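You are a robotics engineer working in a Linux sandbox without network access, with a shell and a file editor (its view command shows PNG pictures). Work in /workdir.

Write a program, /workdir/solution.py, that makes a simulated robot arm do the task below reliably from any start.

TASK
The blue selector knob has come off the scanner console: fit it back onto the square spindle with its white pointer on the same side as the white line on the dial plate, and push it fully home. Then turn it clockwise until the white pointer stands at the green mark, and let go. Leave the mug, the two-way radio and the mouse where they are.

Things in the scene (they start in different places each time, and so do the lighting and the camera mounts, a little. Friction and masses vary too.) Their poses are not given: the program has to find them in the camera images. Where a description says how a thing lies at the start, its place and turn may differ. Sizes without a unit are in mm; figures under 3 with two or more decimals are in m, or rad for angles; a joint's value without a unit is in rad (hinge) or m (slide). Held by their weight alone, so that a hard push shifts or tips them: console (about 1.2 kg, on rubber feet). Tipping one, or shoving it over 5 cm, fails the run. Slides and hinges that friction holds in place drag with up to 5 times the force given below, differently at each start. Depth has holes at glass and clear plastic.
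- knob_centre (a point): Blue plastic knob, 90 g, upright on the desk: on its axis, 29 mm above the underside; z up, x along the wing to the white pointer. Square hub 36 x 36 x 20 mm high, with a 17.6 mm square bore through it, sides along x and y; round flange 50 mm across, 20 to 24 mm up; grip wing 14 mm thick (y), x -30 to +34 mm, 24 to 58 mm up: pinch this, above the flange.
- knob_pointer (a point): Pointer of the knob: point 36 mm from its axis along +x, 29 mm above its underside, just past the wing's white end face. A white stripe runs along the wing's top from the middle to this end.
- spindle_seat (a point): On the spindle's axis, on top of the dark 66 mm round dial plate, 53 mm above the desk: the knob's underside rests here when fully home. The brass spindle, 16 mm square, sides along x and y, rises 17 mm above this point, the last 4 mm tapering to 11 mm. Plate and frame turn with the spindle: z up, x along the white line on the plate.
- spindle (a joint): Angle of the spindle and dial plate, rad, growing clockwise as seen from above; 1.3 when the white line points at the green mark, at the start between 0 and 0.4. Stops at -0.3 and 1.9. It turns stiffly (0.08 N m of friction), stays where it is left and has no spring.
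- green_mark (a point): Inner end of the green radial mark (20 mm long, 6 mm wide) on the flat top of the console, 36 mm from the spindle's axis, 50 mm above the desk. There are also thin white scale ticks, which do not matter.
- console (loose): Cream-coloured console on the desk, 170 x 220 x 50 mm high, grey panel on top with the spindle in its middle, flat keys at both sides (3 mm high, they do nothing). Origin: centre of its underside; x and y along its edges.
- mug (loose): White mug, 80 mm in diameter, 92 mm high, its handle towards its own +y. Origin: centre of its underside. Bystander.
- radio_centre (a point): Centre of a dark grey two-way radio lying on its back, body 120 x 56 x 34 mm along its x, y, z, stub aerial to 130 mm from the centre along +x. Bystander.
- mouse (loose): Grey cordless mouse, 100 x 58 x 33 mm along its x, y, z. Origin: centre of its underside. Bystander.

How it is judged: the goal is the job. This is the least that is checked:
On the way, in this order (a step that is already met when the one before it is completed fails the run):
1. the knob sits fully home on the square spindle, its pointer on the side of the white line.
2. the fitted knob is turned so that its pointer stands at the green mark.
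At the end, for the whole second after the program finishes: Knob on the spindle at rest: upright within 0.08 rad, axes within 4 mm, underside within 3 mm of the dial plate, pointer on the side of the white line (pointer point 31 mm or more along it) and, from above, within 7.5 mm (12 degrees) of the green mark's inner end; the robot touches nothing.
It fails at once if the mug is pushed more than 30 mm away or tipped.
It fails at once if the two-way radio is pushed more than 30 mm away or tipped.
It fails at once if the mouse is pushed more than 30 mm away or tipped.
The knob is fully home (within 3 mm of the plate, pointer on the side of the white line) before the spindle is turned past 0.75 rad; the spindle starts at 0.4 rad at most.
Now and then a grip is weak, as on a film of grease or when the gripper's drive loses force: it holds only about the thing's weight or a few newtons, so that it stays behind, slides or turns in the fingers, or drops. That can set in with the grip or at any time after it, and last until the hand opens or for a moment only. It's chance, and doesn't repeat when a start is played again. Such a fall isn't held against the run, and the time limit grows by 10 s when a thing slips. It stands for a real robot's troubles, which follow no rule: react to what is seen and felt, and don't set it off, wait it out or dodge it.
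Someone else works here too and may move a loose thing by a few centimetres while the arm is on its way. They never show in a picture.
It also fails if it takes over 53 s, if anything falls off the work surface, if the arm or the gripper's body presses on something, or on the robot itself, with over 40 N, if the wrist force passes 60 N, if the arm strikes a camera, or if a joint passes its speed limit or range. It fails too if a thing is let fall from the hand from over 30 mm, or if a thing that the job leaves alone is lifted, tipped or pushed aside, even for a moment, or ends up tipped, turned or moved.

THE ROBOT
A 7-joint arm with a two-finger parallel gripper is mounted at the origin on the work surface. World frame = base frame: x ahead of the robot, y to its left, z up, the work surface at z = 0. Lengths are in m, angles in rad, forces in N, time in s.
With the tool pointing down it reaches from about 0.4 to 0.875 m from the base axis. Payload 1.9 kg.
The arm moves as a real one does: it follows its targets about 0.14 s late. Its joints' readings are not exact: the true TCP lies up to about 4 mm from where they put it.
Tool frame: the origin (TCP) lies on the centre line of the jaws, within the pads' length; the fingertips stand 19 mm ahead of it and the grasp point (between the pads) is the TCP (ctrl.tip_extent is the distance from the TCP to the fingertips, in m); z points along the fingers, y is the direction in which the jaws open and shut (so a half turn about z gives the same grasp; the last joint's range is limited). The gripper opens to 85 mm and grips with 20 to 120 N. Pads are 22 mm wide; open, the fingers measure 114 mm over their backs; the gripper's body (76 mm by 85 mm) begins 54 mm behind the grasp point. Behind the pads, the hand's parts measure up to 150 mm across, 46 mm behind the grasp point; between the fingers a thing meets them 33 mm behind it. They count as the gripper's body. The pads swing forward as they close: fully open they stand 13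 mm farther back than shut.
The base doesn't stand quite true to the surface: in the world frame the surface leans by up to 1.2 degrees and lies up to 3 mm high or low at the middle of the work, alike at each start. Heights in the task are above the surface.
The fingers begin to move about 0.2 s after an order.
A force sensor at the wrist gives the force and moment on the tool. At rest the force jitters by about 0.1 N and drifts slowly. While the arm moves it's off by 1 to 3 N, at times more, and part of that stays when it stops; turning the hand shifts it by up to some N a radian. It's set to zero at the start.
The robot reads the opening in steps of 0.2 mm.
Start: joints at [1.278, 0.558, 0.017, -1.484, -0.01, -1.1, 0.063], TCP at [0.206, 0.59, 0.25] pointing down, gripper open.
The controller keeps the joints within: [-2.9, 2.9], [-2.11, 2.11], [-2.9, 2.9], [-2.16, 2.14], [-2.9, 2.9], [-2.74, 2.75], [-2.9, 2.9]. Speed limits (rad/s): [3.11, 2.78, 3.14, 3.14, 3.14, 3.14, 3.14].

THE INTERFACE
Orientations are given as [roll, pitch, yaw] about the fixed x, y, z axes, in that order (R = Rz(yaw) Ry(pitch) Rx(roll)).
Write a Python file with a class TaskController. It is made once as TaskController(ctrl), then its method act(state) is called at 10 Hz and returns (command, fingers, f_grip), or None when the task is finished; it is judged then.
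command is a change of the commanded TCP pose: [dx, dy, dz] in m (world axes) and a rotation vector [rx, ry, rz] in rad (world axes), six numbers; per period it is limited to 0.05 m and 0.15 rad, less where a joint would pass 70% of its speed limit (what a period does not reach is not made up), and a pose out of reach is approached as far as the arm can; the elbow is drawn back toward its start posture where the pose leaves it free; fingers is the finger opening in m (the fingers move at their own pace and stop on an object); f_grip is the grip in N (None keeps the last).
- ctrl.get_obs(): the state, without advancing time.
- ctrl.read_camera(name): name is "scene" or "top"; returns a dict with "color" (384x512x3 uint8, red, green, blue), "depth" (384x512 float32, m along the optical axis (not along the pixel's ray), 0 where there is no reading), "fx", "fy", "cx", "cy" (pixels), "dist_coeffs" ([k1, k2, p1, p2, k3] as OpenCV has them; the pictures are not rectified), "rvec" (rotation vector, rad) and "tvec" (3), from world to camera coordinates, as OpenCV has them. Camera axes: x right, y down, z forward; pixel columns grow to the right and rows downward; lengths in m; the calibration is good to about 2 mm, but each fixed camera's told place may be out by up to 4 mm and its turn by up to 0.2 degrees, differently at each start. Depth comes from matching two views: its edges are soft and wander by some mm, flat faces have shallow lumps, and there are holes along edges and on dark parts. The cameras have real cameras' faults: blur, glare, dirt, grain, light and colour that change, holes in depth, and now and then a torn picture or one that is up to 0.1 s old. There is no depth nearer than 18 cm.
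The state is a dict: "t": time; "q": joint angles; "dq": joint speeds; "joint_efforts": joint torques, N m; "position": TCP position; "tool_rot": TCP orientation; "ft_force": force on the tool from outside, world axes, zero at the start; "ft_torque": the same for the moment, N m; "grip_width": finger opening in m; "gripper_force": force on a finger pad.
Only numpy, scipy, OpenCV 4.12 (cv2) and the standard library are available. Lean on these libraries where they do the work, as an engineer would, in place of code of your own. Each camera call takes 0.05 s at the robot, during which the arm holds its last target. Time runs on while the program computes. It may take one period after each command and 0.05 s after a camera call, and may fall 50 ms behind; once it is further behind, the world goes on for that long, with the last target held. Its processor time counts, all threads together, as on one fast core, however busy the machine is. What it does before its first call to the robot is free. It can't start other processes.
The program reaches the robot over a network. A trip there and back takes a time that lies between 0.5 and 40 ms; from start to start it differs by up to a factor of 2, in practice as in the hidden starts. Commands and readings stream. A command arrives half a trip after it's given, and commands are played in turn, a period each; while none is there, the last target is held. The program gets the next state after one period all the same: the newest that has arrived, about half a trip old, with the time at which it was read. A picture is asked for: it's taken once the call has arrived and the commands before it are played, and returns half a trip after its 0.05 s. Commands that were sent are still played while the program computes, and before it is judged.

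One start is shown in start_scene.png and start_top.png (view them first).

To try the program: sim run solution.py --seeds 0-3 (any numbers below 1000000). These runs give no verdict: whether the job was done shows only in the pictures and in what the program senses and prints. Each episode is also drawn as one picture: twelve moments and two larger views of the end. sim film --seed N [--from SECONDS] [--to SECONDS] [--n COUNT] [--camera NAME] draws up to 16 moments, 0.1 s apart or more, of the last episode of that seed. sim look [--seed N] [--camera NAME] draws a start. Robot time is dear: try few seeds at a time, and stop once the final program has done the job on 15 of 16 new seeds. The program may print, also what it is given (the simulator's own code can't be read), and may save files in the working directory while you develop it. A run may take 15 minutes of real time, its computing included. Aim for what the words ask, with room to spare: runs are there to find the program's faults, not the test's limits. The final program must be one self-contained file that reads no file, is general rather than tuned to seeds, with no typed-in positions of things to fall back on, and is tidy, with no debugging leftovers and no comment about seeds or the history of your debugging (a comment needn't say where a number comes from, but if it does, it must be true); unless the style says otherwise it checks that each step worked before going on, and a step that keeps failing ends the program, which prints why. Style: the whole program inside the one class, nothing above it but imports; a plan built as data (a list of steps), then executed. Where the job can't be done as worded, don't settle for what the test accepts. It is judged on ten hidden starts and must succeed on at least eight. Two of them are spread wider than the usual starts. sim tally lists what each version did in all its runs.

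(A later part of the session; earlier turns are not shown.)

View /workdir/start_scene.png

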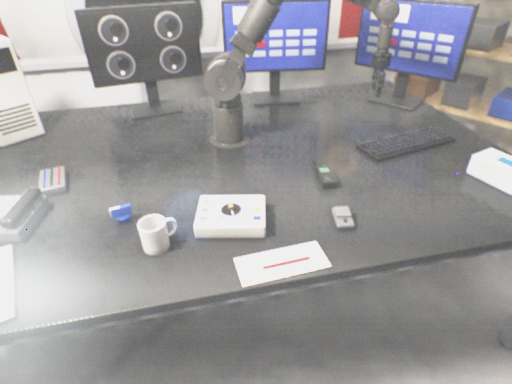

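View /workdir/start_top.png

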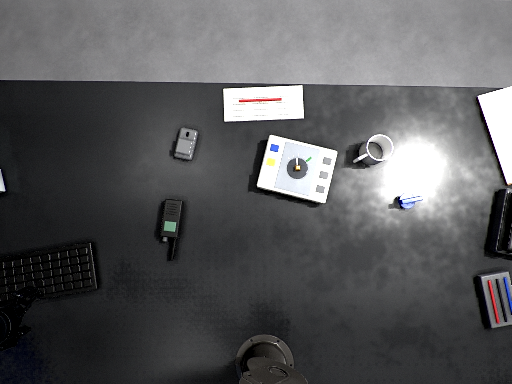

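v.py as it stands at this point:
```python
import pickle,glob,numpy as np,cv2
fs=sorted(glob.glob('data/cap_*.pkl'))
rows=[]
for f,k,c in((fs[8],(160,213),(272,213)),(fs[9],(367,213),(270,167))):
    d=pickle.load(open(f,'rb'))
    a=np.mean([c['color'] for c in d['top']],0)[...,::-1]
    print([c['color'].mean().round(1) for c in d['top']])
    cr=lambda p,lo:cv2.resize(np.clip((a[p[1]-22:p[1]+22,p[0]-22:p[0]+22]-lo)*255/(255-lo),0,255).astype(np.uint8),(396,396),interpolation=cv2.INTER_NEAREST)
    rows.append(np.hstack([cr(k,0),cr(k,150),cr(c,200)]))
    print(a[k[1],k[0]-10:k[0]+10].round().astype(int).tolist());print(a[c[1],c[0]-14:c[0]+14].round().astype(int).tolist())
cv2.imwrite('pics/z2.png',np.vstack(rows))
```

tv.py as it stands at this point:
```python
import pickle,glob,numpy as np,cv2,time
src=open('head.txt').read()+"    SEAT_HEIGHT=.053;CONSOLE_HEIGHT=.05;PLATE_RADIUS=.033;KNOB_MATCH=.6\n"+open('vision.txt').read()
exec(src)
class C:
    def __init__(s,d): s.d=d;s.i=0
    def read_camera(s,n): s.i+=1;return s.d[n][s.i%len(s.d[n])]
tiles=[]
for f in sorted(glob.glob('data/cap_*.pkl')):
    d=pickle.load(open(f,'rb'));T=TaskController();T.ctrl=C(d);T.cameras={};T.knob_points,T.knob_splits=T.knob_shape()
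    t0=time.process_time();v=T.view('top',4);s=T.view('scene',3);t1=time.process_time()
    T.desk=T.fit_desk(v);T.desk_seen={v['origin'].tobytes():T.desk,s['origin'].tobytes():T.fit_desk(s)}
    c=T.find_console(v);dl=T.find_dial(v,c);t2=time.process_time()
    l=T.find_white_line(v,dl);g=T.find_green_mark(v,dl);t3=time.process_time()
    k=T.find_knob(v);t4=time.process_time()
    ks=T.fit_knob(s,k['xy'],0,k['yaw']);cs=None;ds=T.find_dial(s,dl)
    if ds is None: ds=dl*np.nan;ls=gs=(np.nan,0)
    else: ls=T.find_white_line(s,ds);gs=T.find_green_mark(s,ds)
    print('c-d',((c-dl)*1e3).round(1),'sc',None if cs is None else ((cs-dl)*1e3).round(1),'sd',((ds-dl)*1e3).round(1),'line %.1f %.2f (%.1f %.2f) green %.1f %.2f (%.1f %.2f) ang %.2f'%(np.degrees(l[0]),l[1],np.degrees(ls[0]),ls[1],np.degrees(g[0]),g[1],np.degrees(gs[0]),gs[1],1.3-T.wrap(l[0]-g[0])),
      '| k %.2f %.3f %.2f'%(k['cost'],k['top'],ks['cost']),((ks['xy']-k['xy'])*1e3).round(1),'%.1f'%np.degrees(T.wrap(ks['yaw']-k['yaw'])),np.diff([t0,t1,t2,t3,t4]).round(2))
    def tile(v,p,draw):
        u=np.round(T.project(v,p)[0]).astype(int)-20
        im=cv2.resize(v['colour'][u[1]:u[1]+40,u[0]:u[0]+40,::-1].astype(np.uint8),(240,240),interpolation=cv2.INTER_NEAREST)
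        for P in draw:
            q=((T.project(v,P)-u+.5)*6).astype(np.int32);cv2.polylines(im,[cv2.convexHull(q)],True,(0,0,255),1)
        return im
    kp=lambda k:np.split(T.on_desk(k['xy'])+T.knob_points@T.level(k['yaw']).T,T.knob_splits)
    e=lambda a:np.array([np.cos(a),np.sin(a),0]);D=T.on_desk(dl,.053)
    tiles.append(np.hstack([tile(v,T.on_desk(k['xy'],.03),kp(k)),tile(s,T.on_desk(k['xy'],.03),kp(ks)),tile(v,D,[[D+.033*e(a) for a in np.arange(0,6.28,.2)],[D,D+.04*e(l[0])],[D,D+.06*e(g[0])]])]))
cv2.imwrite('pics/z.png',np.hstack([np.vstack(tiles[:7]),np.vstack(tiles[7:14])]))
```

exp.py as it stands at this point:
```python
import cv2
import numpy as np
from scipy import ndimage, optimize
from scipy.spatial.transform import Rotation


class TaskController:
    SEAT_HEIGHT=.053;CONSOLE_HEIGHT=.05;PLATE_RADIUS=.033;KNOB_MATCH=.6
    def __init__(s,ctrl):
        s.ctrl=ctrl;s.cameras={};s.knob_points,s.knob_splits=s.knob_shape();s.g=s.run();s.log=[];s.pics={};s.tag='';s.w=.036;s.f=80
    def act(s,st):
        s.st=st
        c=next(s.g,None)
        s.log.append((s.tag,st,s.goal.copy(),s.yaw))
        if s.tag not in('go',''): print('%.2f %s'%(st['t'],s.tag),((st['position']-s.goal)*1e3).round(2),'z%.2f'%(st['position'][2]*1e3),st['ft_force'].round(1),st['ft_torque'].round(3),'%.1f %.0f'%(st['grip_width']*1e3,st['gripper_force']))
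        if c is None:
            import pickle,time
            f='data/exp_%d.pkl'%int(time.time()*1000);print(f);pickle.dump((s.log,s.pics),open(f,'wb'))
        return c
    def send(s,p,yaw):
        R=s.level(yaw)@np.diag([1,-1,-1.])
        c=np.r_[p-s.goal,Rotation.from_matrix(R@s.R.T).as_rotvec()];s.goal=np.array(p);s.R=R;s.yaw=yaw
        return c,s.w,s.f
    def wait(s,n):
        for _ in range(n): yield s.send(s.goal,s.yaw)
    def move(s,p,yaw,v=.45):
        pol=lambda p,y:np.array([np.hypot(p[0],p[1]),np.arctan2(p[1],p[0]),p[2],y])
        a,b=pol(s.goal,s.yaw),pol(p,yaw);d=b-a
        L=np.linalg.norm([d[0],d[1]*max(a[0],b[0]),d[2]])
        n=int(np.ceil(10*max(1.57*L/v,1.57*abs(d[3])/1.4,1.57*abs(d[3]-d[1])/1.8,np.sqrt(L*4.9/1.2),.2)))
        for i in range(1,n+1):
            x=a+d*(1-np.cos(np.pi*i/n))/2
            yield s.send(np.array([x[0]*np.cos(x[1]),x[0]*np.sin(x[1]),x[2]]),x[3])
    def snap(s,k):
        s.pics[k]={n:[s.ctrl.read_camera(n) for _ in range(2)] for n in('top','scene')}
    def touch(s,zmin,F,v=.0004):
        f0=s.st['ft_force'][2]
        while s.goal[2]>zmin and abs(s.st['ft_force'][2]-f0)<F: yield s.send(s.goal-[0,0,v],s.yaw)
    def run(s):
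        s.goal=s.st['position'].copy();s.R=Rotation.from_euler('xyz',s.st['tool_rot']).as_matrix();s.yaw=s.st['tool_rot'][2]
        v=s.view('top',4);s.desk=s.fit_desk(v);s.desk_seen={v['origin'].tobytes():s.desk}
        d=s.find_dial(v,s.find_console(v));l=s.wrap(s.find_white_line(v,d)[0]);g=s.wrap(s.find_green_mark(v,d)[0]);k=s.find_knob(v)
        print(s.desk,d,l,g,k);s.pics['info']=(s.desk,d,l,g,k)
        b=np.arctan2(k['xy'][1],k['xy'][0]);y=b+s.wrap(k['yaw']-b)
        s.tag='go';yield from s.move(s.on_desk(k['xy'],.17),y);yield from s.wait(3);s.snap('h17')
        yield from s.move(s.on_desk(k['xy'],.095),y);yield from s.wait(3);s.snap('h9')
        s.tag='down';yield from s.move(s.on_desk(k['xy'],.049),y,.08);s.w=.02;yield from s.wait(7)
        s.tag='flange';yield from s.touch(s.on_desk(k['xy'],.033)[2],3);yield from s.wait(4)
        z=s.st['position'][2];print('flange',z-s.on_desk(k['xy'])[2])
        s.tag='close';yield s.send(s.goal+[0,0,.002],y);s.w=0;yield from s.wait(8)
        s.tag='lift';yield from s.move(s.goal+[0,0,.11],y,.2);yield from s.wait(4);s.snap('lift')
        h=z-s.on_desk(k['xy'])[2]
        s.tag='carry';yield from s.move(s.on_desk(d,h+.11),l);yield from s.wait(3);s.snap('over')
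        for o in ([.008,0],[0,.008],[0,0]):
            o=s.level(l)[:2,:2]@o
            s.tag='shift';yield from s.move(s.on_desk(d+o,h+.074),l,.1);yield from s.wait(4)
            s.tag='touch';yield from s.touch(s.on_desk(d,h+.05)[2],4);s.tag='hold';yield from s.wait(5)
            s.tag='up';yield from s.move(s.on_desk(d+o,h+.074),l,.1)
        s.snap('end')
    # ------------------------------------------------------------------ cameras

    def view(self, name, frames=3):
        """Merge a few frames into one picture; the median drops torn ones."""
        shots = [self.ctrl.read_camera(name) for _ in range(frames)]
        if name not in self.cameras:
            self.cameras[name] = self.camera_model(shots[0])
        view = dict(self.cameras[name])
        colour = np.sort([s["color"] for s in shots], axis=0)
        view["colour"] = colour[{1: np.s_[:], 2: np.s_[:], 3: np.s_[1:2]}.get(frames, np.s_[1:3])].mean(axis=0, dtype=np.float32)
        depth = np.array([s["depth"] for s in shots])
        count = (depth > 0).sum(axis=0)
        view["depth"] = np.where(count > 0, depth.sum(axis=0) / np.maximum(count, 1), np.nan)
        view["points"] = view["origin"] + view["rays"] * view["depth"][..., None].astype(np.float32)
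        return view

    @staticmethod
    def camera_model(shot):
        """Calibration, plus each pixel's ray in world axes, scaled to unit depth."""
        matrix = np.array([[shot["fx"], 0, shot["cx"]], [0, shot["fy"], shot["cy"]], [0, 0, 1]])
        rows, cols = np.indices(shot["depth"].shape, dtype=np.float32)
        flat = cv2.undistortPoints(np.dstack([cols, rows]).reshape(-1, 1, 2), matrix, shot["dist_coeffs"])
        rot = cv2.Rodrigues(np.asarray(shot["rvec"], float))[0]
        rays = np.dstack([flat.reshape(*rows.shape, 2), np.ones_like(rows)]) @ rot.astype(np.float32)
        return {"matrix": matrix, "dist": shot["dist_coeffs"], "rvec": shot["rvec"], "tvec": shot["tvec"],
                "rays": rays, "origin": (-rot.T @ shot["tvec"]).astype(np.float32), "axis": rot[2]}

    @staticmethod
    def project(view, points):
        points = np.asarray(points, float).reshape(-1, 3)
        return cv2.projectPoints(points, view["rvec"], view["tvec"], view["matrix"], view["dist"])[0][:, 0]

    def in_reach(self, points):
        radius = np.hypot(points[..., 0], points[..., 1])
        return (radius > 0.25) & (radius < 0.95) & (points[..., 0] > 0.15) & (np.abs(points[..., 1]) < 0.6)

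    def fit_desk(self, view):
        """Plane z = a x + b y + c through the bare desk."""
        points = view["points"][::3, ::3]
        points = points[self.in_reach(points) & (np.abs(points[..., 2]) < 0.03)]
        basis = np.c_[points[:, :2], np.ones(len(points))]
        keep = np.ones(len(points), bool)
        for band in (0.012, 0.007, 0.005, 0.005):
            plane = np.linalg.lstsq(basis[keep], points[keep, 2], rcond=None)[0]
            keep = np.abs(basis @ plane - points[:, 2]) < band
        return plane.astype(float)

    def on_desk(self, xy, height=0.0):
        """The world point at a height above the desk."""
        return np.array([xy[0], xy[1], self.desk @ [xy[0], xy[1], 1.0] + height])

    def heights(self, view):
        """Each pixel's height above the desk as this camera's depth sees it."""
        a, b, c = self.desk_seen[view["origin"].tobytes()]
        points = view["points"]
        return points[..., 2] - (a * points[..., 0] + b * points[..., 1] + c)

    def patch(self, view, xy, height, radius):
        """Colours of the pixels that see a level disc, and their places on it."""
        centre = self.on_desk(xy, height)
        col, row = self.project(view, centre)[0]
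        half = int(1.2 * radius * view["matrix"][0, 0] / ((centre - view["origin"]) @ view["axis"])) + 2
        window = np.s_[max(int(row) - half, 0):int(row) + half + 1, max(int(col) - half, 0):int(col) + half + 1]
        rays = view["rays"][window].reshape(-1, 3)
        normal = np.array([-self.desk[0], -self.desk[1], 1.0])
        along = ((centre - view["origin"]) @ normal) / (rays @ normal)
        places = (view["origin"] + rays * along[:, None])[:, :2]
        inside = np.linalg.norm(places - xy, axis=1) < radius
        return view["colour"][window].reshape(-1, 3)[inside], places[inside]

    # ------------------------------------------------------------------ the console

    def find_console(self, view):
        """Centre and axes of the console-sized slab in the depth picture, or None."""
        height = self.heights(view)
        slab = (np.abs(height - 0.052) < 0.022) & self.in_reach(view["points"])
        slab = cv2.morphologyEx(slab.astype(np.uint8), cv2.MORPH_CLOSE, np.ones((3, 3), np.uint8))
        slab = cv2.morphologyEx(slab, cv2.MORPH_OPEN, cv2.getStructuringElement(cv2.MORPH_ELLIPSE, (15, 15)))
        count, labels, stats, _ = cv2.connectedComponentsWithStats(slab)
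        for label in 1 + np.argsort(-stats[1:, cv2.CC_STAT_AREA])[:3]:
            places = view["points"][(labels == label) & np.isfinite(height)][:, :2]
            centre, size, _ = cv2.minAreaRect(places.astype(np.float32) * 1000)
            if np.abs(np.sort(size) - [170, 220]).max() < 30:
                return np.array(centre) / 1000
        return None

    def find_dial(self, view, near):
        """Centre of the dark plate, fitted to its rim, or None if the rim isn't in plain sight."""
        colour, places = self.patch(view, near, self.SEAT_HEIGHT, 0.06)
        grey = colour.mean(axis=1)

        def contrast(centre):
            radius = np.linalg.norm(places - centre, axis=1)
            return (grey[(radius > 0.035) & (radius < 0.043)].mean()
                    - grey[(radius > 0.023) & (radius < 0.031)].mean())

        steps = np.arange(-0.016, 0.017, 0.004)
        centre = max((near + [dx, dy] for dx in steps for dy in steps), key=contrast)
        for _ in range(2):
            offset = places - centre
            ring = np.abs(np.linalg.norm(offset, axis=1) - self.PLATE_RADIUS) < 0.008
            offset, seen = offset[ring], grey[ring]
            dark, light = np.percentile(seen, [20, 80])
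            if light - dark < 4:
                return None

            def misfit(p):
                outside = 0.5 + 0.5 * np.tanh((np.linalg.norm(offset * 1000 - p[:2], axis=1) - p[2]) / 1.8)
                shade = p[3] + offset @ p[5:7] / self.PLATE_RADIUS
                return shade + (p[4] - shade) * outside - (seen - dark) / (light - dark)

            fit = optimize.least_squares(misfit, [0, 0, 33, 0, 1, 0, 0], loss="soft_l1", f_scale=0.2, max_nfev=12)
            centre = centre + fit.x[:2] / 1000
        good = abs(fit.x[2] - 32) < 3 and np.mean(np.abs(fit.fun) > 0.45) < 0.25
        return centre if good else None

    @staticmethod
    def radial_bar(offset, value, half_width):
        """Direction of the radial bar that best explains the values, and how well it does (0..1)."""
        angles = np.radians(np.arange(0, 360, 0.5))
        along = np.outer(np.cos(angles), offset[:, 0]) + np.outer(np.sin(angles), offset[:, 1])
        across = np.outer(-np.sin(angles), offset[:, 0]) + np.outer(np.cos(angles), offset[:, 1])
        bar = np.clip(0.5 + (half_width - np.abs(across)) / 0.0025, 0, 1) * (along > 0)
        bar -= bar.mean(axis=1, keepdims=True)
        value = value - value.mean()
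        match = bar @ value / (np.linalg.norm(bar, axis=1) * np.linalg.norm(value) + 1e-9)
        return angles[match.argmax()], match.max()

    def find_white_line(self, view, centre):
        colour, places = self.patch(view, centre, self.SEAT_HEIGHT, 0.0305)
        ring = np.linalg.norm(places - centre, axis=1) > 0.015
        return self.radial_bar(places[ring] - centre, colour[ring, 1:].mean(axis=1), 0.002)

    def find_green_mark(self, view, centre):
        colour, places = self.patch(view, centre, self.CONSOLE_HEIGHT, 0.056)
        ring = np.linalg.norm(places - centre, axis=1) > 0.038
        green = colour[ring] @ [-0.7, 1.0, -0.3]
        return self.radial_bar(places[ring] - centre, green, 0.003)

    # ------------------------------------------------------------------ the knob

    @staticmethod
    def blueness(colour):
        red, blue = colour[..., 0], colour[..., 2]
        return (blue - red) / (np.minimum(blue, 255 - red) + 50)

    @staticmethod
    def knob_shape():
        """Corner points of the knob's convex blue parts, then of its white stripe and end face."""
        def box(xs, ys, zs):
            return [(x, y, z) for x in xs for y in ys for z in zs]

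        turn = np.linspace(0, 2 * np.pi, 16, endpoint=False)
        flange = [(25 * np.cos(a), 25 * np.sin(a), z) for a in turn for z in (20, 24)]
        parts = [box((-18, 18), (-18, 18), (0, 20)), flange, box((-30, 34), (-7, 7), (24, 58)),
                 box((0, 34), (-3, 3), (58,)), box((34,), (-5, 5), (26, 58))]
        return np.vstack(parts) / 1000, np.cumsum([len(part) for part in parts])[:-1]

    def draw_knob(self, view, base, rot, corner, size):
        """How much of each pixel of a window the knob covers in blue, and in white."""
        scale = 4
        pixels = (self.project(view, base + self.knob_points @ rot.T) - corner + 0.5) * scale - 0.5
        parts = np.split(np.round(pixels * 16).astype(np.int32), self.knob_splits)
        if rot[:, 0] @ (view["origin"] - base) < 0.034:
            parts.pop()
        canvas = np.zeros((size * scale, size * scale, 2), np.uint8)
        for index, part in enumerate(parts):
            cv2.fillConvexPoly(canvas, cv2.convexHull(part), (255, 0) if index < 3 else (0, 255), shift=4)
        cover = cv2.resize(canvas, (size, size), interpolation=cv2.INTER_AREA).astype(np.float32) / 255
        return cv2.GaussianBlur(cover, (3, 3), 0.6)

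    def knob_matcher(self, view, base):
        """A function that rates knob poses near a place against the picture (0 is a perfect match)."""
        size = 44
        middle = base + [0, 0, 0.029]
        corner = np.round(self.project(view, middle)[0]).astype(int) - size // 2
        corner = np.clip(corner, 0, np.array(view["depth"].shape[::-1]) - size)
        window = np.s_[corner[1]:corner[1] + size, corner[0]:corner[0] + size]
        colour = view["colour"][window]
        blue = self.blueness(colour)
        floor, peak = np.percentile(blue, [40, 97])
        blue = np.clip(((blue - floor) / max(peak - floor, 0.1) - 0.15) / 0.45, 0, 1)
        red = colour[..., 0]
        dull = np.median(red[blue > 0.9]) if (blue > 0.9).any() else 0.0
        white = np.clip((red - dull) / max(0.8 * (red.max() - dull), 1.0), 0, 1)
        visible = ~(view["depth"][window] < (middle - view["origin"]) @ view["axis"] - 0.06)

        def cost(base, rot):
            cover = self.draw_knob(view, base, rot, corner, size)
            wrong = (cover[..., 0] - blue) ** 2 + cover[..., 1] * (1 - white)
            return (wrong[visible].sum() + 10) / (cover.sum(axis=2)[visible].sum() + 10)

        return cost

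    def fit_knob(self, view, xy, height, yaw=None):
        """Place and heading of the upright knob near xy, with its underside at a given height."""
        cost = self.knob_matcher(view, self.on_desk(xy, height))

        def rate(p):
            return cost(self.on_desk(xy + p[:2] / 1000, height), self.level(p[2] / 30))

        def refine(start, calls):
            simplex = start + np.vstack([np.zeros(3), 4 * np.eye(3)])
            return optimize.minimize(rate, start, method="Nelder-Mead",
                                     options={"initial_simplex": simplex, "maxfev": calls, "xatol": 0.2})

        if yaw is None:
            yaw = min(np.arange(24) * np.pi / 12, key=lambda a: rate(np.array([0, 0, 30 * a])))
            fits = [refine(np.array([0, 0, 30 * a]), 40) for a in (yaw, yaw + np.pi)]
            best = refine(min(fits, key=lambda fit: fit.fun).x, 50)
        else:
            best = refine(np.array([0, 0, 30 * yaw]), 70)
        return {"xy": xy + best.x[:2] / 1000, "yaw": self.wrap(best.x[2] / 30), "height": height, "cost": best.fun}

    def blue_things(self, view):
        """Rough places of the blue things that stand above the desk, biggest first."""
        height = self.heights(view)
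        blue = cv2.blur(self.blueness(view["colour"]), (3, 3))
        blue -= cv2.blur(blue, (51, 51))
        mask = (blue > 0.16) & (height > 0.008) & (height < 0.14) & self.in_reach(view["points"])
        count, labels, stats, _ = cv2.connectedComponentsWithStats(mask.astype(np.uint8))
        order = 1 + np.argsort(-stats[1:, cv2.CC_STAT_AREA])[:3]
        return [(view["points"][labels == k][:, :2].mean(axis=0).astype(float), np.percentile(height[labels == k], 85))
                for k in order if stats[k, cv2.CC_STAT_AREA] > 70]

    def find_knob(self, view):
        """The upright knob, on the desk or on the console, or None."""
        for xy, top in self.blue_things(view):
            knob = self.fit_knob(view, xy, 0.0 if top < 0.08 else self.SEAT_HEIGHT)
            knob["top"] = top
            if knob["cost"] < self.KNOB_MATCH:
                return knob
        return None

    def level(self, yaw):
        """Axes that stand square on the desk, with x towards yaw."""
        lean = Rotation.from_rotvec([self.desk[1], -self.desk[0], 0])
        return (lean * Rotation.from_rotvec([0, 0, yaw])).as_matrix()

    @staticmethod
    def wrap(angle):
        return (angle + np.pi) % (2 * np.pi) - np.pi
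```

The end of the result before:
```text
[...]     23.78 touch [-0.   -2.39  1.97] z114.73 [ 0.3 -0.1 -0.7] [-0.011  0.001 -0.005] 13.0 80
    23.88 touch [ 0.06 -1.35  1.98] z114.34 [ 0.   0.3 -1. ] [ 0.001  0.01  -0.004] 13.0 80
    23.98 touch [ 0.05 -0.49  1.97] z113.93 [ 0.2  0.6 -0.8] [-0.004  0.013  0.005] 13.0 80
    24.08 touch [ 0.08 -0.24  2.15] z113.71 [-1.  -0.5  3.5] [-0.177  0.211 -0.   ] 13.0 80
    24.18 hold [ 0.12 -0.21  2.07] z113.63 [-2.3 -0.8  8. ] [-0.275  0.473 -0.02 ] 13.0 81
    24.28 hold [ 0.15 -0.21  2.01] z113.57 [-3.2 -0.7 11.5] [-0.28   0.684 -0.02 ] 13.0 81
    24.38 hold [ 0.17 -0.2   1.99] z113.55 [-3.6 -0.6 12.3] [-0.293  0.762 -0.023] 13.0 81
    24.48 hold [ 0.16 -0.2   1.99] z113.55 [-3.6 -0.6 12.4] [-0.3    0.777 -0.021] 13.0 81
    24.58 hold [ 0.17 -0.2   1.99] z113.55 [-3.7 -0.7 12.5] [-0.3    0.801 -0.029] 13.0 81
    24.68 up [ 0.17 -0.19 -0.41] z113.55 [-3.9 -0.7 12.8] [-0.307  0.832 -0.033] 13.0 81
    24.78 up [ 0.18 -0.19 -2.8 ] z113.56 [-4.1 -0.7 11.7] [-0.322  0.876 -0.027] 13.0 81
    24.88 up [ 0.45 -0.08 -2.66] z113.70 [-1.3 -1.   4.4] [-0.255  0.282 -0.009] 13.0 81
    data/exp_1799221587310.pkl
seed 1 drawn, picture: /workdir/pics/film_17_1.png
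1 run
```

```bash
cd /workdir; cat > v.py <<'E'
import pickle,glob,numpy as np,cv2,sys
log,P=pickle.load(open(sorted(glob.glob('data/exp_*'))[-1],'rb'))
rows=[]
for n,sl in(('top',np.s_[110:260,120:270]),('scene',np.s_[110:260,240:390])):
    rows.append(np.hstack([cv2.resize(P[k][n][0]['color'][sl][...,::-1],None,fx=2.6,fy=2.6,interpolation=cv2.INTER_NEAREST) for k in('h17','h9','lift','over','end')]))
cv2.imwrite('pics/z.png',np.vstack(rows))
for t,st,g,y in log[::12]: print(t,st['q'].round(2),round(y,3),st['tool_rot'].round(3),np.arctan2(g[1],g[0]).round(2))
E
python3 v.py
```

View /workdir/pics/z.png

```text
go [ 1.28  0.56  0.02 -1.48 -0.01 -1.1   0.06] 1.229 [-3.142e+00  2.000e-03  1.235e+00] 1.23
go [ 1.25  0.58 -0.12 -1.48  0.07 -1.08  0.46] 0.356 [ 3.139e+00 -3.000e-03  6.590e-01] 1.05
go [ 1.09  0.67 -0.39 -1.51  0.28 -1.01  1.52] -1.239 [-3.135 -0.004 -0.891] 0.72
go [ 0.9   0.71 -0.49 -1.56  0.38 -0.95  2.34] -2.112 [-3.133e+00  2.000e-03 -2.038e+00] 0.53
go [ 0.79  0.75 -0.31 -1.66  0.29 -0.78  2.46] -2.118 [-3.14  -0.005 -2.118] 0.53
down [ 0.72  0.79 -0.2  -1.71  0.22 -0.66  2.52] -2.118 [-3.14  -0.006 -2.118] 0.53
flange [ 0.69  0.78 -0.14 -1.73  0.16 -0.64  2.58] -2.118 [-3.139 -0.005 -2.118] 0.53
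flange [ 0.66  0.78 -0.1  -1.74  0.12 -0.63  2.61] -2.118 [-3.139 -0.005 -2.118] 0.53
close [ 0.65  0.78 -0.08 -1.75  0.09 -0.62  2.63] -2.118 [-3.139 -0.005 -2.118] 0.53
lift [ 0.64  0.77 -0.07 -1.75  0.08 -0.63  2.64] -2.118 [-3.14  -0.007 -2.118] 0.53
carry [ 0.64  0.61 -0.08 -1.7   0.05 -0.84  2.66] -2.059 [-3.138 -0.006 -2.117] 0.53
carry [ 0.4   0.59  0.14 -1.7  -0.11 -0.85  1.81] -0.869 [-3.132 -0.005 -1.219] 0.39
carry [ 0.04  0.6   0.42 -1.71 -0.31 -0.89  0.25] 0.563 [ 3.134 -0.008  0.325] 0.23
shift [ 0.03  0.62  0.35 -1.66 -0.26 -0.9  -0.31] 0.794 [3.138e+00 1.000e-03 7.940e-01] 0.21
touch [ 0.12  0.69  0.22 -1.63 -0.19 -0.84 -0.37] 0.794 [3.139e+00 1.000e-03 7.940e-01] 0.21
hold [ 0.18  0.71  0.14 -1.61 -0.13 -0.83 -0.42] 0.794 [3.138e+00 1.000e-03 7.940e-01] 0.21
touch [ 0.21  0.69  0.09 -1.63 -0.08 -0.82 -0.46] 0.794 [3.138 0.    0.794] 0.21
up [ 0.23  0.7   0.05 -1.62 -0.05 -0.82 -0.48] 0.794 [3.14  0.004 0.794] 0.21
touch [ 0.23  0.71  0.04 -1.6  -0.04 -0.83 -0.51] 0.794 [3.139e+00 2.000e-03 7.920e-01] 0.2
hold [ 0.24  0.72  0.02 -1.6  -0.03 -0.83 -0.51] 0.794 [3.138e+00 2.000e-03 7.940e-01] 0.2
```

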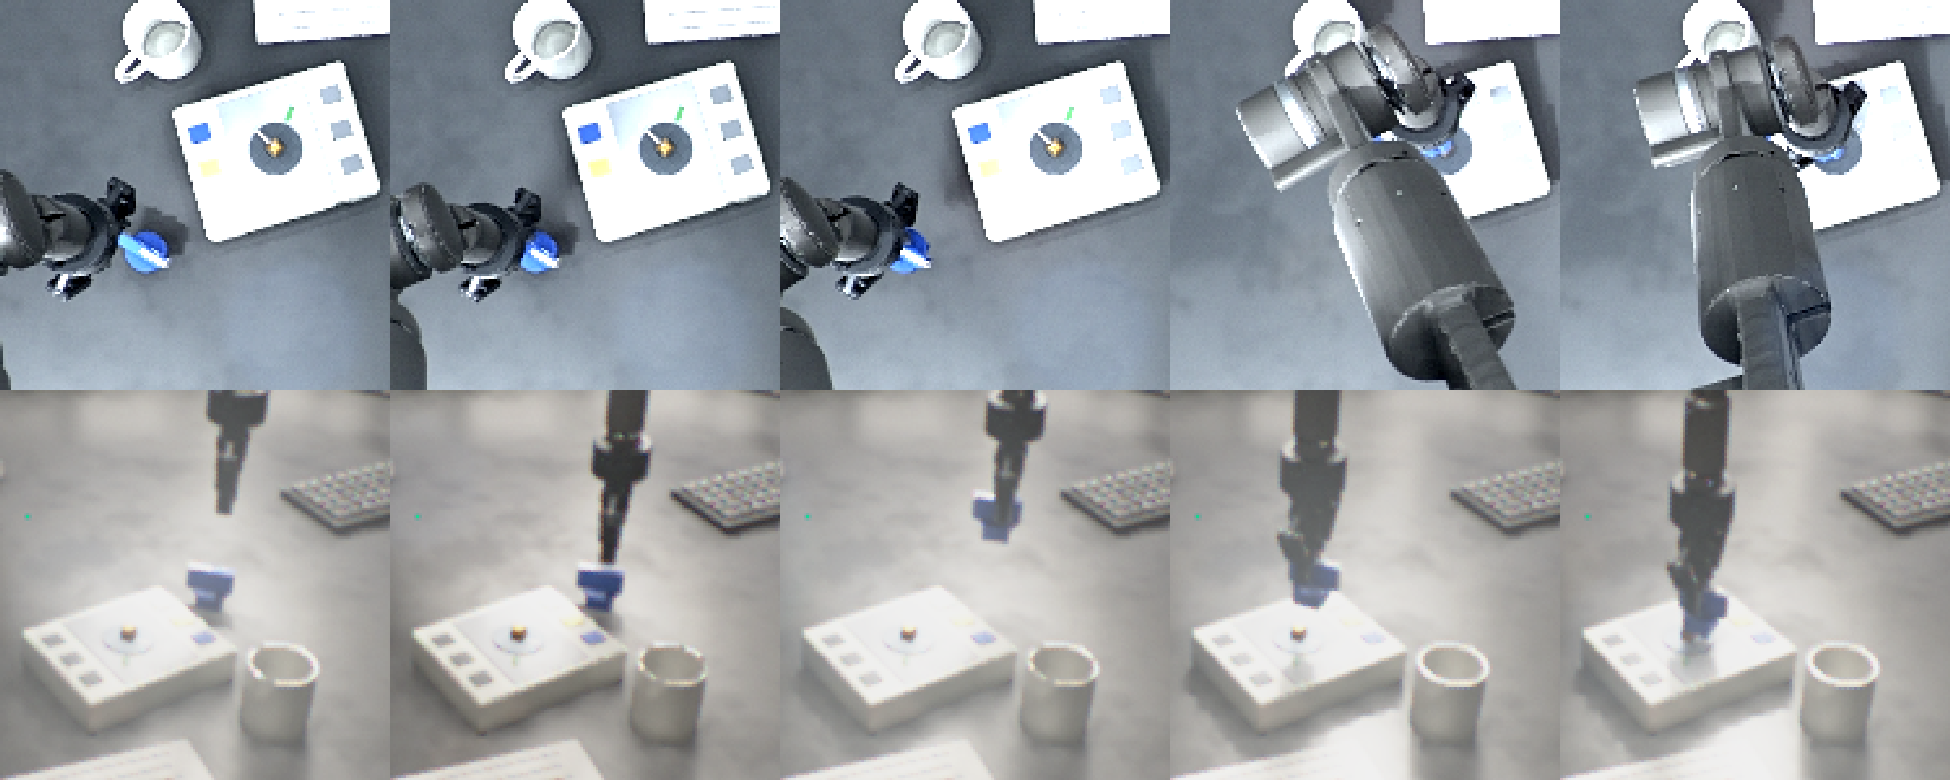

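```bash
cd /workdir; cat > main.txt <<'E'
    """Fits the selector knob onto its spindle and turns it to the green mark.

    The robot looks, builds a plan (a list of steps) for what is left to do, and executes it.
    Steps are generators that yield one command per period and raise RuntimeError when their
    check fails. After every plan, finished or broken off, it looks again, until it sees the job done.
    """

    # Sizes from the task, m.
    CONSOLE_HEIGHT = 0.050
    SEAT_HEIGHT = 0.053
    PLATE_RADIUS = 0.033
    SPINDLE_LENGTH = 0.017
    SPINDLE_TIP = 0.011
    BORE = 0.0176
    FLANGE_TOP = 0.024
    KNOB_HEIGHT = 0.058
    MUG_HEIGHT = 0.092

    SENSOR_TO_TCP = 0.151       # m, the point that the wrist moments refer to
    WRIST_RANGE = 2.8           # rad, the hand's heading on either side of the arm's bearing
    CARRY_GRIP = 25.0           # N, light enough that the knob gives way in a knock
    TURN_GRIP = 80.0            # N
    KNOB_MATCH = 0.45           # worst picture mismatch that still counts as the upright knob
    POINTER_TOLERANCE = 0.11    # rad
    MAX_FAILURES = 3            # of any one step
    MAX_PLANS = 7
    MAX_TOUCHES = 8

    def __init__(self, ctrl):
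        cv2.setNumThreads(1)
        self.ctrl = ctrl
        self.knob_points, self.knob_splits = self.knob_shape()
        self.cameras = {}
        self.desk_seen = {}         # the desk plane in each camera's depth
        self.desk = np.zeros(3)
        self.before = {}            # each camera's picture at the last look
        self.knob = None
        self.dial = None
        self.pushed_home = False
        self.holding = False
        self.picked_at = None       # TCP position and heading where the knob was picked up
        self.grip_height = None     # of the TCP above the knob's underside
        self.opening, self.grip = 0.05, self.CARRY_GRIP
        self.state = self.goal = self.goal_rot = self.yaw = None
        self.commands = self.run()

    def act(self, state):
        self.state = state
        return next(self.commands, None)

    # ------------------------------------------------------------------ plan and execution

    def make_plan(self):
        """The steps that are left, given the last look, as (name, action, arguments)."""
        knob, dial = self.knob, self.dial
        take = [("reach over the knob", self.reach, {"knob": knob}),
                ("grasp the knob", self.grasp, {"knob": knob})]
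        finish = [("turn the knob to the green mark", self.turn, {}),
                  ("let go", self.let_go, {})]
        if not knob["on_spindle"]:
            return take + [("lift the knob", self.lift, {}),
                           ("carry the knob to the spindle", self.carry, {}),
                           ("fit the knob on the spindle", self.fit, {}),
                           ("push the knob home", self.push_home, {})] + finish
        if not self.pushed_home or abs(self.wrap(knob["yaw"] - dial["green"])) > self.POINTER_TOLERANCE:
            return take + [("push the knob home", self.push_home, {})] + finish
        return []

    def run(self):
        self.goal = np.array(self.state["position"])
        self.goal_rot = Rotation.from_euler("xyz", self.state["tool_rot"])
        self.yaw = self.state["tool_rot"][2]
        failures = Counter()
        for _ in range(self.MAX_PLANS):
            name = "look"
            try:
                yield from self.look()
                plan = self.make_plan()
                if not plan:
                    print("Done: the knob is home and its pointer stands at the green mark.")
                    return
                for name, action, arguments in plan:
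                    yield from action(**arguments)
            except RuntimeError as reason:
                failures[name] += 1
                print(f"{self.state['t']:.1f} s: step '{name}' failed: {reason}")
                yield from self.free_hand()
                if failures[name] >= self.MAX_FAILURES:
                    print(f"Giving up: step '{name}' keeps failing.")
                    return
        print("Giving up: the job is still not seen to be done.")

    # ------------------------------------------------------------------ steps

    def look(self):
        """Find the knob and the dial, with the arm out of the top camera's way."""
        if self.knob is not None:
            yield from self.stand_aside(self.state["position"][:2])
        for frames in (4, 8):
            top = self.take_pictures(frames)
            self.knob = self.find_knob(top)
            if self.knob is not None and self.read_console(top):
                return
            yield from self.stand_clear()
        raise RuntimeError("no upright knob in sight" if self.knob is None else "the dial can't be read")

    def reach(self, knob):
        """Hover over the knob's wing, and see that it is still where it was."""
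        self.opening, knob["shortfall"] = self.choose_grasp(knob)
        self.grip = self.CARRY_GRIP
        hover = self.on_desk(knob["xy"], knob["height"] + self.KNOB_HEIGHT + self.ctrl.tip_extent + 0.015)
        yaw = self.reachable_yaw(knob["yaw"], knob["xy"])
        yield from self.travel(hover, yaw, self.MUG_HEIGHT + self.ctrl.tip_extent + 0.025)
        yield from self.settle()
        if self.has_moved(knob["xy"], 0.045):
            raise RuntimeError("the knob has been moved")

    def grasp(self, knob):
        """Centre the wing between the pads, feel for the flange with the fingertips, and pinch."""
        on_flange = self.on_desk(knob["xy"], knob["height"] + self.FLANGE_TOP + self.ctrl.tip_extent)
        yield from self.move(on_flange + [0, 0, max(knob["shortfall"], 0.008)], self.yaw, speed=0.05)
        self.opening = 0.017
        yield from self.wait(6)
        if not knob["shortfall"]:
            touch = yield from self.touch_down(on_flange[2] - 0.012)
            if touch is None:
                raise RuntimeError("the fingertips didn't meet the flange")
        self.opening = 0.0
        yield from self.wait(5)
        self.holding = True
        self.check_grip()
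        self.picked_at = self.goal.copy(), self.yaw
        self.grip_height = self.state["position"][2] - self.on_desk(knob["xy"], knob["height"])[2]

    def lift(self):
        self.pushed_home = False
        yield from self.move(self.on_desk(self.goal, self.carry_height()), self.yaw, speed=0.2)
        self.check_grip()

    def carry(self):
        """Bring the knob over the spindle, pointer along the white line; follow a moved console."""
        for _ in range(self.MAX_FAILURES):
            xy = self.dial["xy"]
            yield from self.move(self.on_desk(xy, self.carry_height()), self.reachable_yaw(self.dial["line"], xy))
            yield from self.move(self.seated() + [0, 0, self.SPINDLE_LENGTH + 0.006], self.yaw, speed=0.06)
            if not self.has_moved(xy, 0.16):
                return
            print(f"{self.state['t']:.1f} s: the console has been moved")
            yield from self.stand_aside(xy)
            if not self.read_console(self.take_pictures(4)):
                raise RuntimeError("the dial can't be read")
        raise RuntimeError("the console doesn't stay put")

    def fit(self):
        """Feel for the spindle: each miss, and where it presses on the hub, narrows down its place."""
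        axes = self.level(self.yaw)[:2, :2]
        steps = np.arange(-0.02, 0.0201, 0.0005)
        places = np.stack(np.meshgrid(steps, steps, indexing="ij"), axis=-1)
        belief = (1 + (places ** 2).sum(axis=-1) / (4 * 0.004 ** 2)) ** -3
        seated = self.seated()
        tip = seated[2] + self.SPINDLE_LENGTH
        for _ in range(self.MAX_TOUCHES):
            yield from self.settle()
            zero = yield from self.mean_wrench(2)
            entered = yield from self.press(zero, tip - 0.009)
            if entered:
                return
            wrench = (yield from self.mean_wrench(3)) - zero
            position = np.array(self.state["position"])
            lever = self.SENSOR_TO_TCP + self.grip_height
            contact = np.array([-lever * wrench[0] - wrench[4], wrench[3] - lever * wrench[1]]) / max(wrench[2], 1.0)
            belief *= self.miss_likelihood(places - (position - seated)[:2] @ axes, contact @ axes)
            chance = ndimage.gaussian_filter(ndimage.uniform_filter(belief, 11), 2)
            aim = seated[:2] + axes @ places[np.unravel_index(chance.argmax(), chance.shape)]
            clear = max(position[2], tip - 0.001) + 0.003
            yield from self.move([*self.goal[:2], clear], self.yaw, guarded=False)
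            yield from self.wait(1)
            yield from self.move([*aim, clear], self.yaw)
        raise RuntimeError("the bore doesn't find the spindle")

    def push_home(self):
        """Press until the knob goes no further, which must be at the height of the plate."""
        seat = self.seated()[2]
        through = yield from self.press(self.zero, seat - 0.006)
        gap = self.state["position"][2] - seat
        if through or gap > 0.005:
            raise RuntimeError(f"the knob stops {gap * 1000:+.0f} mm from the plate")
        self.pushed_home = True

    def turn(self):
        """Turn the hand, giving way to side forces so that it follows the spindle's axis."""
        self.grip = self.TURN_GRIP
        start, angle = self.yaw, self.wrap(self.dial["green"] - self.yaw)
        periods = int(np.ceil(abs(angle) / 0.05)) + 4
        for k in range(1, periods + 5):
            share = (1 - np.cos(np.pi * min(k / periods, 1))) / 2
            force = (self.wrench() - self.zero)[:3]
            self.check_grip()
            if np.linalg.norm(force) > 40:
                raise RuntimeError("the knob binds")
            yield self.command(self.goal + self.give_way(force, 5.0), start + share * angle)

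    def let_go(self):
        self.holding = False
        self.opening = 0.04
        yield from self.wait(5)
        if self.state["grip_width"] < 0.025:
            raise RuntimeError("the fingers don't open")
        yield from self.move(self.goal + [0, 0, 0.05], self.yaw, speed=0.2, guarded=False)

    def free_hand(self):
        """After a failed step: put a carried knob back, open the hand and draw it up."""
        if self.holding and self.wing_in_hand():
            underside = self.state["position"][2] - self.on_desk(self.goal, self.grip_height)[2]
            if not self.pushed_home and underside > self.SEAT_HEIGHT + 0.008:
                place, yaw = self.picked_at
                self.holding = False
                yield from self.travel(place + [0, 0, 0.008], yaw, self.carry_height(), guarded=False)
                yield from self.touch_down(place[2] - 0.004)
        self.holding = False
        self.opening = max(self.opening, 0.034)
        yield from self.wait(4)
        yield from self.move(self.goal + [0, 0, 0.04], self.yaw, speed=0.2, guarded=False)

    # ------------------------------------------------------------------ helpers of the steps

    def seated(self):
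        """Where the TCP will be when the knob is home."""
        return self.on_desk(self.dial["xy"], self.SEAT_HEIGHT + self.grip_height)

    def carry_height(self):
        return self.MUG_HEIGHT + 0.012 + self.grip_height

    def wing_in_hand(self):
        return 0.010 < self.state["grip_width"] < 0.0165

    def check_grip(self):
        if self.holding and not self.wing_in_hand():
            raise RuntimeError(f"the wing isn't held (opening {self.state['grip_width'] * 1000:.0f} mm)")

    def reachable_yaw(self, yaw, xy):
        """The nearest heading within the wrist's range; the closing pads turn the knob by the rest."""
        bearing = np.arctan2(xy[1], xy[0])
        return bearing + np.clip(self.wrap(yaw - bearing), -self.WRIST_RANGE, self.WRIST_RANGE)

    def choose_grasp(self, knob):
        """Finger opening, and how far above the flange to stay, so that the hand clears the neighbours."""
        top = self.before["top"]
        height = self.heights(top)
        standing = height > knob["height"] + 0.015
        height = height[standing]
        along, across = np.abs((top["points"][standing][:, :2] - knob["xy"]) @ self.level(knob["yaw"])[:2, :2]).T
        beside = (along < 0.03) & (across > 0.034) & (across < 0.1) & (height < self.MUG_HEIGHT + 0.02)
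        height = np.where(height > self.CONSOLE_HEIGHT + 0.015, self.MUG_HEIGHT, height)[beside] - knob["height"]

        def clearance(choice):
            opening, shortfall = choice
            above_tips = height - self.FLANGE_TOP - shortfall
            outline = opening / 2 + np.interp(above_tips, [-0.005, 0, 0.032, 0.045, 0.07], [-0.1, 0.015, 0.015, 0.033, 0.042])
            return min(np.min(across[beside] - outline, initial=1.0), 0.008)

        return max([(0.05, 0), (0.042, 0), (0.034, 0), (0.034, 0.009), (0.03, 0.016)], key=clearance)

    def miss_likelihood(self, spindle, contact):
        """How well each place of the spindle (in the knob's axes) explains a miss felt at `contact`."""
        capture = (self.BORE - self.SPINDLE_TIP) / 2
        missed = np.clip(0.5 + (np.abs(spindle).max(axis=-1) - capture) / 0.002, 0.03, 1)
        edge = np.linspace(-0.5, 0.5, 4) * self.SPINDLE_TIP
        tip = spindle[:, :, None] + np.stack(np.meshgrid(edge, edge), axis=-1).reshape(-1, 2)
        under_hub = np.abs(tip).max(axis=-1) > self.BORE / 2 - 0.001
        near = np.exp(-((tip - contact) ** 2).sum(axis=-1) / (2 * 0.004 ** 2))
        return missed * (0.02 + (near * under_hub).sum(axis=-1) / np.maximum(under_hub.sum(axis=-1), 1))

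    # ------------------------------------------------------------------ motion

    def command(self, position, yaw):
        """The command that takes the hand to a position, square to the desk and heading towards yaw."""
        position = np.array(position, float)
        rot = Rotation.from_matrix(self.level(yaw) @ np.diag([1.0, -1.0, -1.0]))
        change = np.r_[position - self.goal, (rot * self.goal_rot.inv()).as_rotvec()]
        self.goal, self.goal_rot, self.yaw = position, rot, yaw
        return change, self.opening, self.grip

    def wait(self, periods):
        for _ in range(periods):
            yield self.command(self.goal, self.yaw)

    def settle(self):
        for _ in range(8):
            yield from self.wait(1)
            if np.linalg.norm(self.state["position"] - self.goal) < 0.002:
                return

    def move(self, position, yaw, speed=0.5, guarded=True):
        """A smooth move along an arc about the base; a guarded one stops at a knock or a lost knob."""
        def polar(point, heading):
            return np.array([np.hypot(point[0], point[1]), np.arctan2(point[1], point[0]), point[2], heading])

        start = polar(self.goal, self.yaw)
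        change = polar(position, yaw) - start
        length = np.linalg.norm(change[:3] * [1, max(start[0], start[0] + change[0]), 1])
        duration = max(np.pi / 2 * max(length / speed, abs(change[3]) / 1.4, abs(change[3] - change[1]) / 1.8),
                       np.sqrt(4 * length), 0.2)
        periods = int(np.ceil(duration * 10))
        free = self.wrench()[:3]
        for k in range(1, periods + 1):
            radius, bearing, z, heading = start + change * (1 - np.cos(np.pi * k / periods)) / 2
            yield self.command([radius * np.cos(bearing), radius * np.sin(bearing), z], heading)
            if guarded:
                if np.linalg.norm(self.wrench()[:3] - free) > 12:
                    yield self.command(self.state["position"] + [0, 0, 0.002], self.yaw)
                    raise RuntimeError("the hand ran into something")
                self.check_grip()

    def travel(self, position, yaw, height, guarded=True):
        """Cross the desk with the TCP no lower than a given height, then come down."""
        above = self.on_desk(position, height)
        if self.goal[2] < above[2] - 0.005:
            yield from self.move([*self.goal[:2], above[2]], self.yaw, speed=0.25, guarded=False)
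        yield from self.move([*position[:2], max(above[2], position[2])], yaw, guarded=guarded)
        if position[2] < above[2]:
            yield from self.move(position, yaw, speed=0.15, guarded=guarded)

    def stand_aside(self, xy, distance=0.19):
        """Swing the arm outwards from the top camera's line of sight to a place."""
        side = -1 if xy[1] < self.cameras["top"]["origin"][1] - 0.12 else 1
        radius = np.clip(np.hypot(*xy), 0.48, 0.7)
        bearing = np.clip(np.arctan2(xy[1], xy[0]) + side * distance / radius, -1.1, 1.25)
        place = radius * np.array([np.cos(bearing), np.sin(bearing)])
        yaw = bearing + np.clip(self.yaw - bearing, -self.WRIST_RANGE, self.WRIST_RANGE)
        yield from self.travel(self.on_desk(place, 0.16), yaw, 0.15)
        yield from self.wait(2)

    def stand_clear(self):
        """Swing further out if the arm is over the middle of the desk."""
        if abs(np.arctan2(self.goal[1], self.goal[0])) < 1.05:
            yield from self.stand_aside(self.goal[:2], 0.4)

    def wrench(self):
        return np.r_[self.state["ft_force"], self.state["ft_torque"]]

    def mean_wrench(self, periods):
        readings = [self.wrench()]
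        for _ in range(periods):
            yield from self.wait(1)
            readings.append(self.wrench())
        return np.mean(readings, axis=0)

    def touch_down(self, floor):
        """Creep down to a light touch and stay at its height, which is returned; None if there is none."""
        self.zero = self.wrench()
        while self.goal[2] > floor:
            yield self.command(self.goal - [0, 0, 0.0005], self.yaw)
            if self.wrench()[2] - self.zero[2] > 2.5:
                touch = self.state["position"][2]
                yield self.command([*self.goal[:2], touch], self.yaw)
                return touch
        return None

    @staticmethod
    def give_way(force, push):
        """One period's step that yields to side forces and bears down with a given force."""
        side = np.sign(force[:2]) * np.clip(np.abs(force[:2]) - 1.5, 0, 8) * 0.00008
        return np.r_[side, np.clip(force[2] - push, -20, 30) * 0.000028]

    def press(self, zero, floor, push=16.0):
        """Bear down compliantly. True if the TCP gets down to `floor`, False if it stalls above it."""
        self.zero = zero
        pressed = []
        for _ in range(80):
            wrench = self.wrench() - zero
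            z = self.state["position"][2]
            if z < floor:
                return True
            self.check_grip()
            pressed = pressed + [z] if wrench[2] > 0.5 * push else []
            if len(pressed) >= 5 and pressed[-5] - z < 0.0003:
                break
            twist = np.sign(wrench[5]) * np.clip(abs(wrench[5]) - 0.05, 0, 0.1) * 0.12
            yield self.command(self.goal + self.give_way(wrench[:3], push), self.yaw + twist)
        return False

    # ------------------------------------------------------------------ reading the scene

    def take_pictures(self, frames):
        """Look with both cameras, keep the pictures for later comparison, and return the top one."""
        self.before = {"top": self.view("top", frames), "scene": self.view("scene", 2)}
        if not self.desk_seen:
            self.desk_seen = {name: self.fit_desk(view) for name, view in self.before.items()}
            self.desk = np.mean(list(self.desk_seen.values()), axis=0)
            middle = self.on_desk(self.cameras["top"]["origin"])[2]
            self.desk[2] += np.clip(middle, -0.003, 0.003) - middle
        return self.before["top"]

    def read_console(self, top):
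        """Update the dial's place and the headings of its line and mark; False if they can't be read."""
        knob = self.knob
        near = self.find_console(top)
        if near is None:
            return False
        covered = not self.holding and knob["height"] > 0 and np.linalg.norm(knob["xy"] - near) < 0.055
        if covered and self.dial is not None:
            offset = np.linalg.norm(knob["xy"] - near)
            knob["on_spindle"] = offset < 0.01 and knob["height"] == self.SEAT_HEIGHT
            if knob["on_spindle"]:
                green, match = self.find_green_mark(top, knob["xy"])
                self.dial["xy"] = knob["xy"]
                if match > 0.6 and abs(self.wrap(green - self.dial["green"])) > 0.07:
                    self.dial["green"] = green
            return True
        centre = self.find_dial(top, near)
        if centre is None:
            return False
        (line, line_match), (green, green_match) = self.find_white_line(top, centre), self.find_green_mark(top, centre)
        if min(line_match, green_match) < 0.35 or not 0.5 < self.wrap(line - green) < 1.7:
            return False
        self.dial = {"xy": centre, "line": line, "green": green}
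        return True

    def has_moved(self, xy, radius):
        """Whether bare desk now shows where something stood near xy, or nothing of it can be seen."""
        seen = 0.0
        for name, before in self.before.items():
            stood = np.abs(self.heights(before) - 0.046) < 0.016
            stood &= np.linalg.norm(before["points"][..., :2] - xy.astype(np.float32), axis=-1) < radius
            height = self.heights(self.view(name, 2))
            bare = ndimage.binary_opening(stood & (height < 0.012), np.ones((2, 2)))
            if bare.sum() > 10 + 0.01 * stood.sum():
                return True
            seen += np.sum(stood & (np.abs(height - 0.046) < 0.025)) / (stood.sum() + 10)
        return seen < 0.4

E
python3 - <<'E'
s=open('vision.txt').read()
s=s.replace('self.desk_seen[view["origin"].tobytes()]','self.desk_seen[view["name"]]').replace('view = dict(self.cameras[name])','view = dict(self.cameras[name], name=name)')
s=s.replace('''            knob = self.fit_knob(view, xy, 0.0 if top < 0.08 else self.SEAT_HEIGHT)
            knob["top"] = top
''','''            underside = min((0.0, self.SEAT_HEIGHT, self.SEAT_HEIGHT + self.SPINDLE_LENGTH),
                            key=lambda height: abs(height + 0.05 - top))
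            knob = self.fit_knob(view, xy, underside)
            knob.update(top=top, on_spindle=False)
''')
open('vision.txt','w').write(s)
E
sed -i '1i from collections import Counter\n' head.txt
cat > dbg.txt <<'E'


Base=TaskController
import pickle,time,os
class TaskController(Base):
    def __init__(s,c):
        super().__init__(c);s.fn='data/run_%d_%d'%(time.time()*1000,os.getpid());s.tag='';s.lf=open(s.fn+'.log','w');print(s.fn);s.n=0
        for n in 'look reach grasp lift carry fit push_home turn let_go free_hand'.split():
            def w(f=getattr(s,n),n=n):
                def g(**k):
                    s.tag=n;t=s.state['t']
                    yield from f(**k)
                    x=''
                    if n=='look': x='knob %s yaw %.1f cost %.2f top %.0f | dial %s line %.1f green %.1f'%((s.knob['xy']*1e3).round(1),np.degrees(s.knob['yaw']),s.knob['cost'],s.knob['top']*1e3,(s.dial['xy']*1e3).round(1),np.degrees(s.dial['line']),np.degrees(s.dial['green']))
                    if n=='reach': x='open %.3f short %.3f relyaw %.2f'%(s.opening,s.knob['shortfall'],s.wrap(s.knob['yaw']-np.arctan2(*s.knob['xy'][::-1])))
                    if n=='grasp': x='gh %.1f'%(s.grip_height*1e3)
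                    if n=='push_home': x='off %s dyaw %.1f'%(((s.state['position']-s.seated())@s.level(s.yaw)*1e3).round(1),np.degrees(s.wrap(s.yaw-s.dial['line'])))
                    if x: print('%.1f %s %s'%(s.state['t'],n,x))
                return g
            setattr(s,n,w())
    def miss_likelihood(s,sp,c):
        print('   miss %.1f at'%s.state['t'],((s.state['position']-s.seated())@s.level(s.yaw)*1e3).round(1),'cop',(c*1e3).round(1));return super().miss_likelihood(sp,c)
    def view(s,name,frames=3):
        v=super().view(name,frames);s.n+=1
        np.savez(s.fn+'_%02d_%s_%s.npz'%(s.n,s.tag,name),colour=v['colour'].astype(np.uint8),depth=v['depth'].astype(np.float32),**{k:v[k] for k in('matrix','dist','rvec','tvec')},desk=s.desk,pos=s.state['position'],yaw=s.yaw)
        return v
    def act(s,st):
        if s.goal is not None: s.lf.write('%.2f %s e%s p%s y%.3f/%.3f F%s M%s w%.1f g%.0f\n'%(st['t'],s.tag,((st['position']-s.goal)*1e3).round(1),(st['position']*1e3).round(1),s.yaw,st['tool_rot'][2],st['ft_force'].round(1),st['ft_torque'].round(3),st['grip_width']*1e3,st['gripper_force']));s.lf.flush()
        return super().act(st)
E
cat > mk.sh <<'E'
cat head.txt main.txt vision.txt > solution.py; cat solution.py dbg.txt > dev.py
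E
sh mk.sh; sim run dev.py --seeds 0-3
```

```text
seed 0: ran (32.74 s, 0.07 s of it while the program computed)
  peaks (forces smoothed over 0.04 s; joint_speed as a share of its limit): {'wrist_N': 15.5, 'joint_speed': 0.25}
  printed:
    data/run_1799221801487_14363
    0.0 look knob [ 657.3 -185.3] yaw 83.6 cost 0.11 top 50 | dial [640.3  19.3] line 2.0 green 306.5
    4.7 reach open 0.050 short 0.000 relyaw 1.73
    9.8 grasp gh 41.8
    10.2 s: step 'lift the knob' failed: the hand ran into something
    12.7 look knob [ 666.8 -181.5] yaw 83.5 cost 0.14 top 49 | dial [640.3  19.2] line 2.0 green 306.5
    14.9 reach open 0.050 short 0.000 relyaw 1.72
    20.1 grasp gh 41.8
    20.5 s: step 'lift the knob' failed: the hand ran into something
    23.0 look knob [ 676.2 -180.9] yaw 82.9 cost 0.12 top 48 | dial [640.3  19.2] line 2.0 green 306.5
    25.1 reach open 0.050 short 0.000 relyaw 1.71
    30.2 grasp gh 41.8
    30.6 s: step 'lift the knob' failed: the hand ran into something
    Giving up: step 'lift the knob' keeps failing.
seed 1: stopped at 43.82 s: the force at the wrist passed 60 N (43.82 s, 0.07 s of it while the program computed)
  peaks (forces smoothed over 0.04 s; joint_speed as a share of its limit): {'wrist_N': 60.19, 'joint_speed': 0.43}
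  printed:
    data/run_1799221801365_14364
    0.0 look knob [497.1 293.4] yaw -122.5 cost 0.11 top 44 | dial [617.8 127.4] line 45.5 green 339.0
    5.1 reach open 0.050 short 0.000 relyaw -2.67
    9.4 grasp gh 46.3
       miss 17.5 at [ 0.4  0.  17.4] cop [-4.7 -3.8]
       miss 20.3 at [-3.9 -1.9 17.4] cop [-4.3 -2.6]
       miss 23.5 at [-6.  -6.8 17.4] cop [-6.9 -2.7]
       miss 26.6 at [-9.5 -4.2 16.9] cop [-4.4  4.9]
       miss 30.2 at [-9.5 -1.4 16.7] cop [-5.1 -0.5]
       miss 33.6 at [-9.9 -0.6 16.9] cop [ 9.5 -8.1]
       miss 37.1 at [-10.8  -0.6  16.5] cop [-6.9 -2. ]
seed 2: ran (36.7 s, 0.05 s of it while the program computed)
  peaks (forces smoothed over 0.04 s; joint_speed as a share of its limit): {'wrist_N': 37.05, 'joint_speed': 0.2}; upsets: ['knob was moved 19 mm at 4.2 s']
  printed:
    data/run_1799221801361_14366
    0.0 look knob [ 504.  -269.1] yaw -163.5 cost 0.12 top 51 | dial [481.1 -94.7] line 9.5 green 309.0
    5.8 s: step 'reach over the knob' failed: the knob has been moved
    8.4 look knob [ 521.7 -277.8] yaw -163.4 cost 0.14 top 51 | dial [481.2 -94.8] line 9.5 green 309.0
    10.5 reach open 0.042 short 0.000 relyaw -2.36
    15.1 grasp gh 43.9
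    15.4 s: step 'lift the knob' failed: the hand ran into something
    17.9 look knob [ 519.3 -278.8] yaw -158.6 cost 0.14 top 50 | dial [481.2 -94.7] line 9.5 green 309.0
    20.0 reach open 0.050 short 0.000 relyaw -2.27
    24.6 grasp gh 43.9
    25.0 s: step 'lift the knob' failed: the hand ran into something
    27.4 look knob [ 517.1 -278.6] yaw -155.4 cost 0.13 top 50 | dial [481.2 -94.8] line 9.5 green 309.0
    29.5 reach open 0.050 short 0.000 relyaw -2.22
    34.2 grasp gh 43.9
    34.6 s: step 'lift the knob' failed: the hand ran into something
    Giving up: step 'lift the knob' keeps failing.
seed 3: ran (32.39 s, 0.14 s of it while the program computed)
  peaks (forces smoothed over 0.04 s; joint_speed as a share of its limit): {'wrist_N': 24.89, 'joint_speed': 0.2}; upsets: ['knob was moved 25 mm at 1.3 s']
  printed:
    data/run_1799221801364_14365
    0.0 look knob [376.  362.2] yaw -7.0 cost 0.10 top 51 | dial [459.4   5. ] line 38.5 green 325.5
    2.9 s: step 'reach over the knob' failed: the knob has been moved
    5.3 look knob [363.3 383.8] yaw -7.1 cost 0.09 top 49 | dial [459.4   5. ] line 38.5 green 325.5
    7.4 reach open 0.050 short 0.000 relyaw -0.94
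    11.6 grasp gh 46.6
    12.0 s: step 'lift the knob' failed: the hand ran into something
    14.4 look knob [368.9 388.7] yaw -10.9 cost 0.10 top 52 | dial [459.4   5. ] line 38.5 green 325.5
    16.5 reach open 0.050 short 0.000 relyaw -1.00
    20.7 grasp gh 46.6
    21.1 s: step 'lift the knob' failed: the hand ran into something
    23.5 look knob [372.6 393.9] yaw -10.7 cost 0.10 top 50 | dial [459.4   5. ] line 38.5 green 325.5
    25.7 reach open 0.050 short 0.000 relyaw -1.00
    29.9 grasp gh 46.6
    30.2 s: step 'lift the knob' failed: the hand ran into something
    Giving up: step 'lift the knob' keeps failing.
seed 0 drawn, picture: /workdir/pics/film_21_0.png
seed 1 drawn, picture: /workdir/pics/film_21_1.png
seed 2 drawn, picture: /workdir/pics/film_21_2.png
seed 3 drawn, picture: /workdir/pics/film_21_3.png
4 run
```

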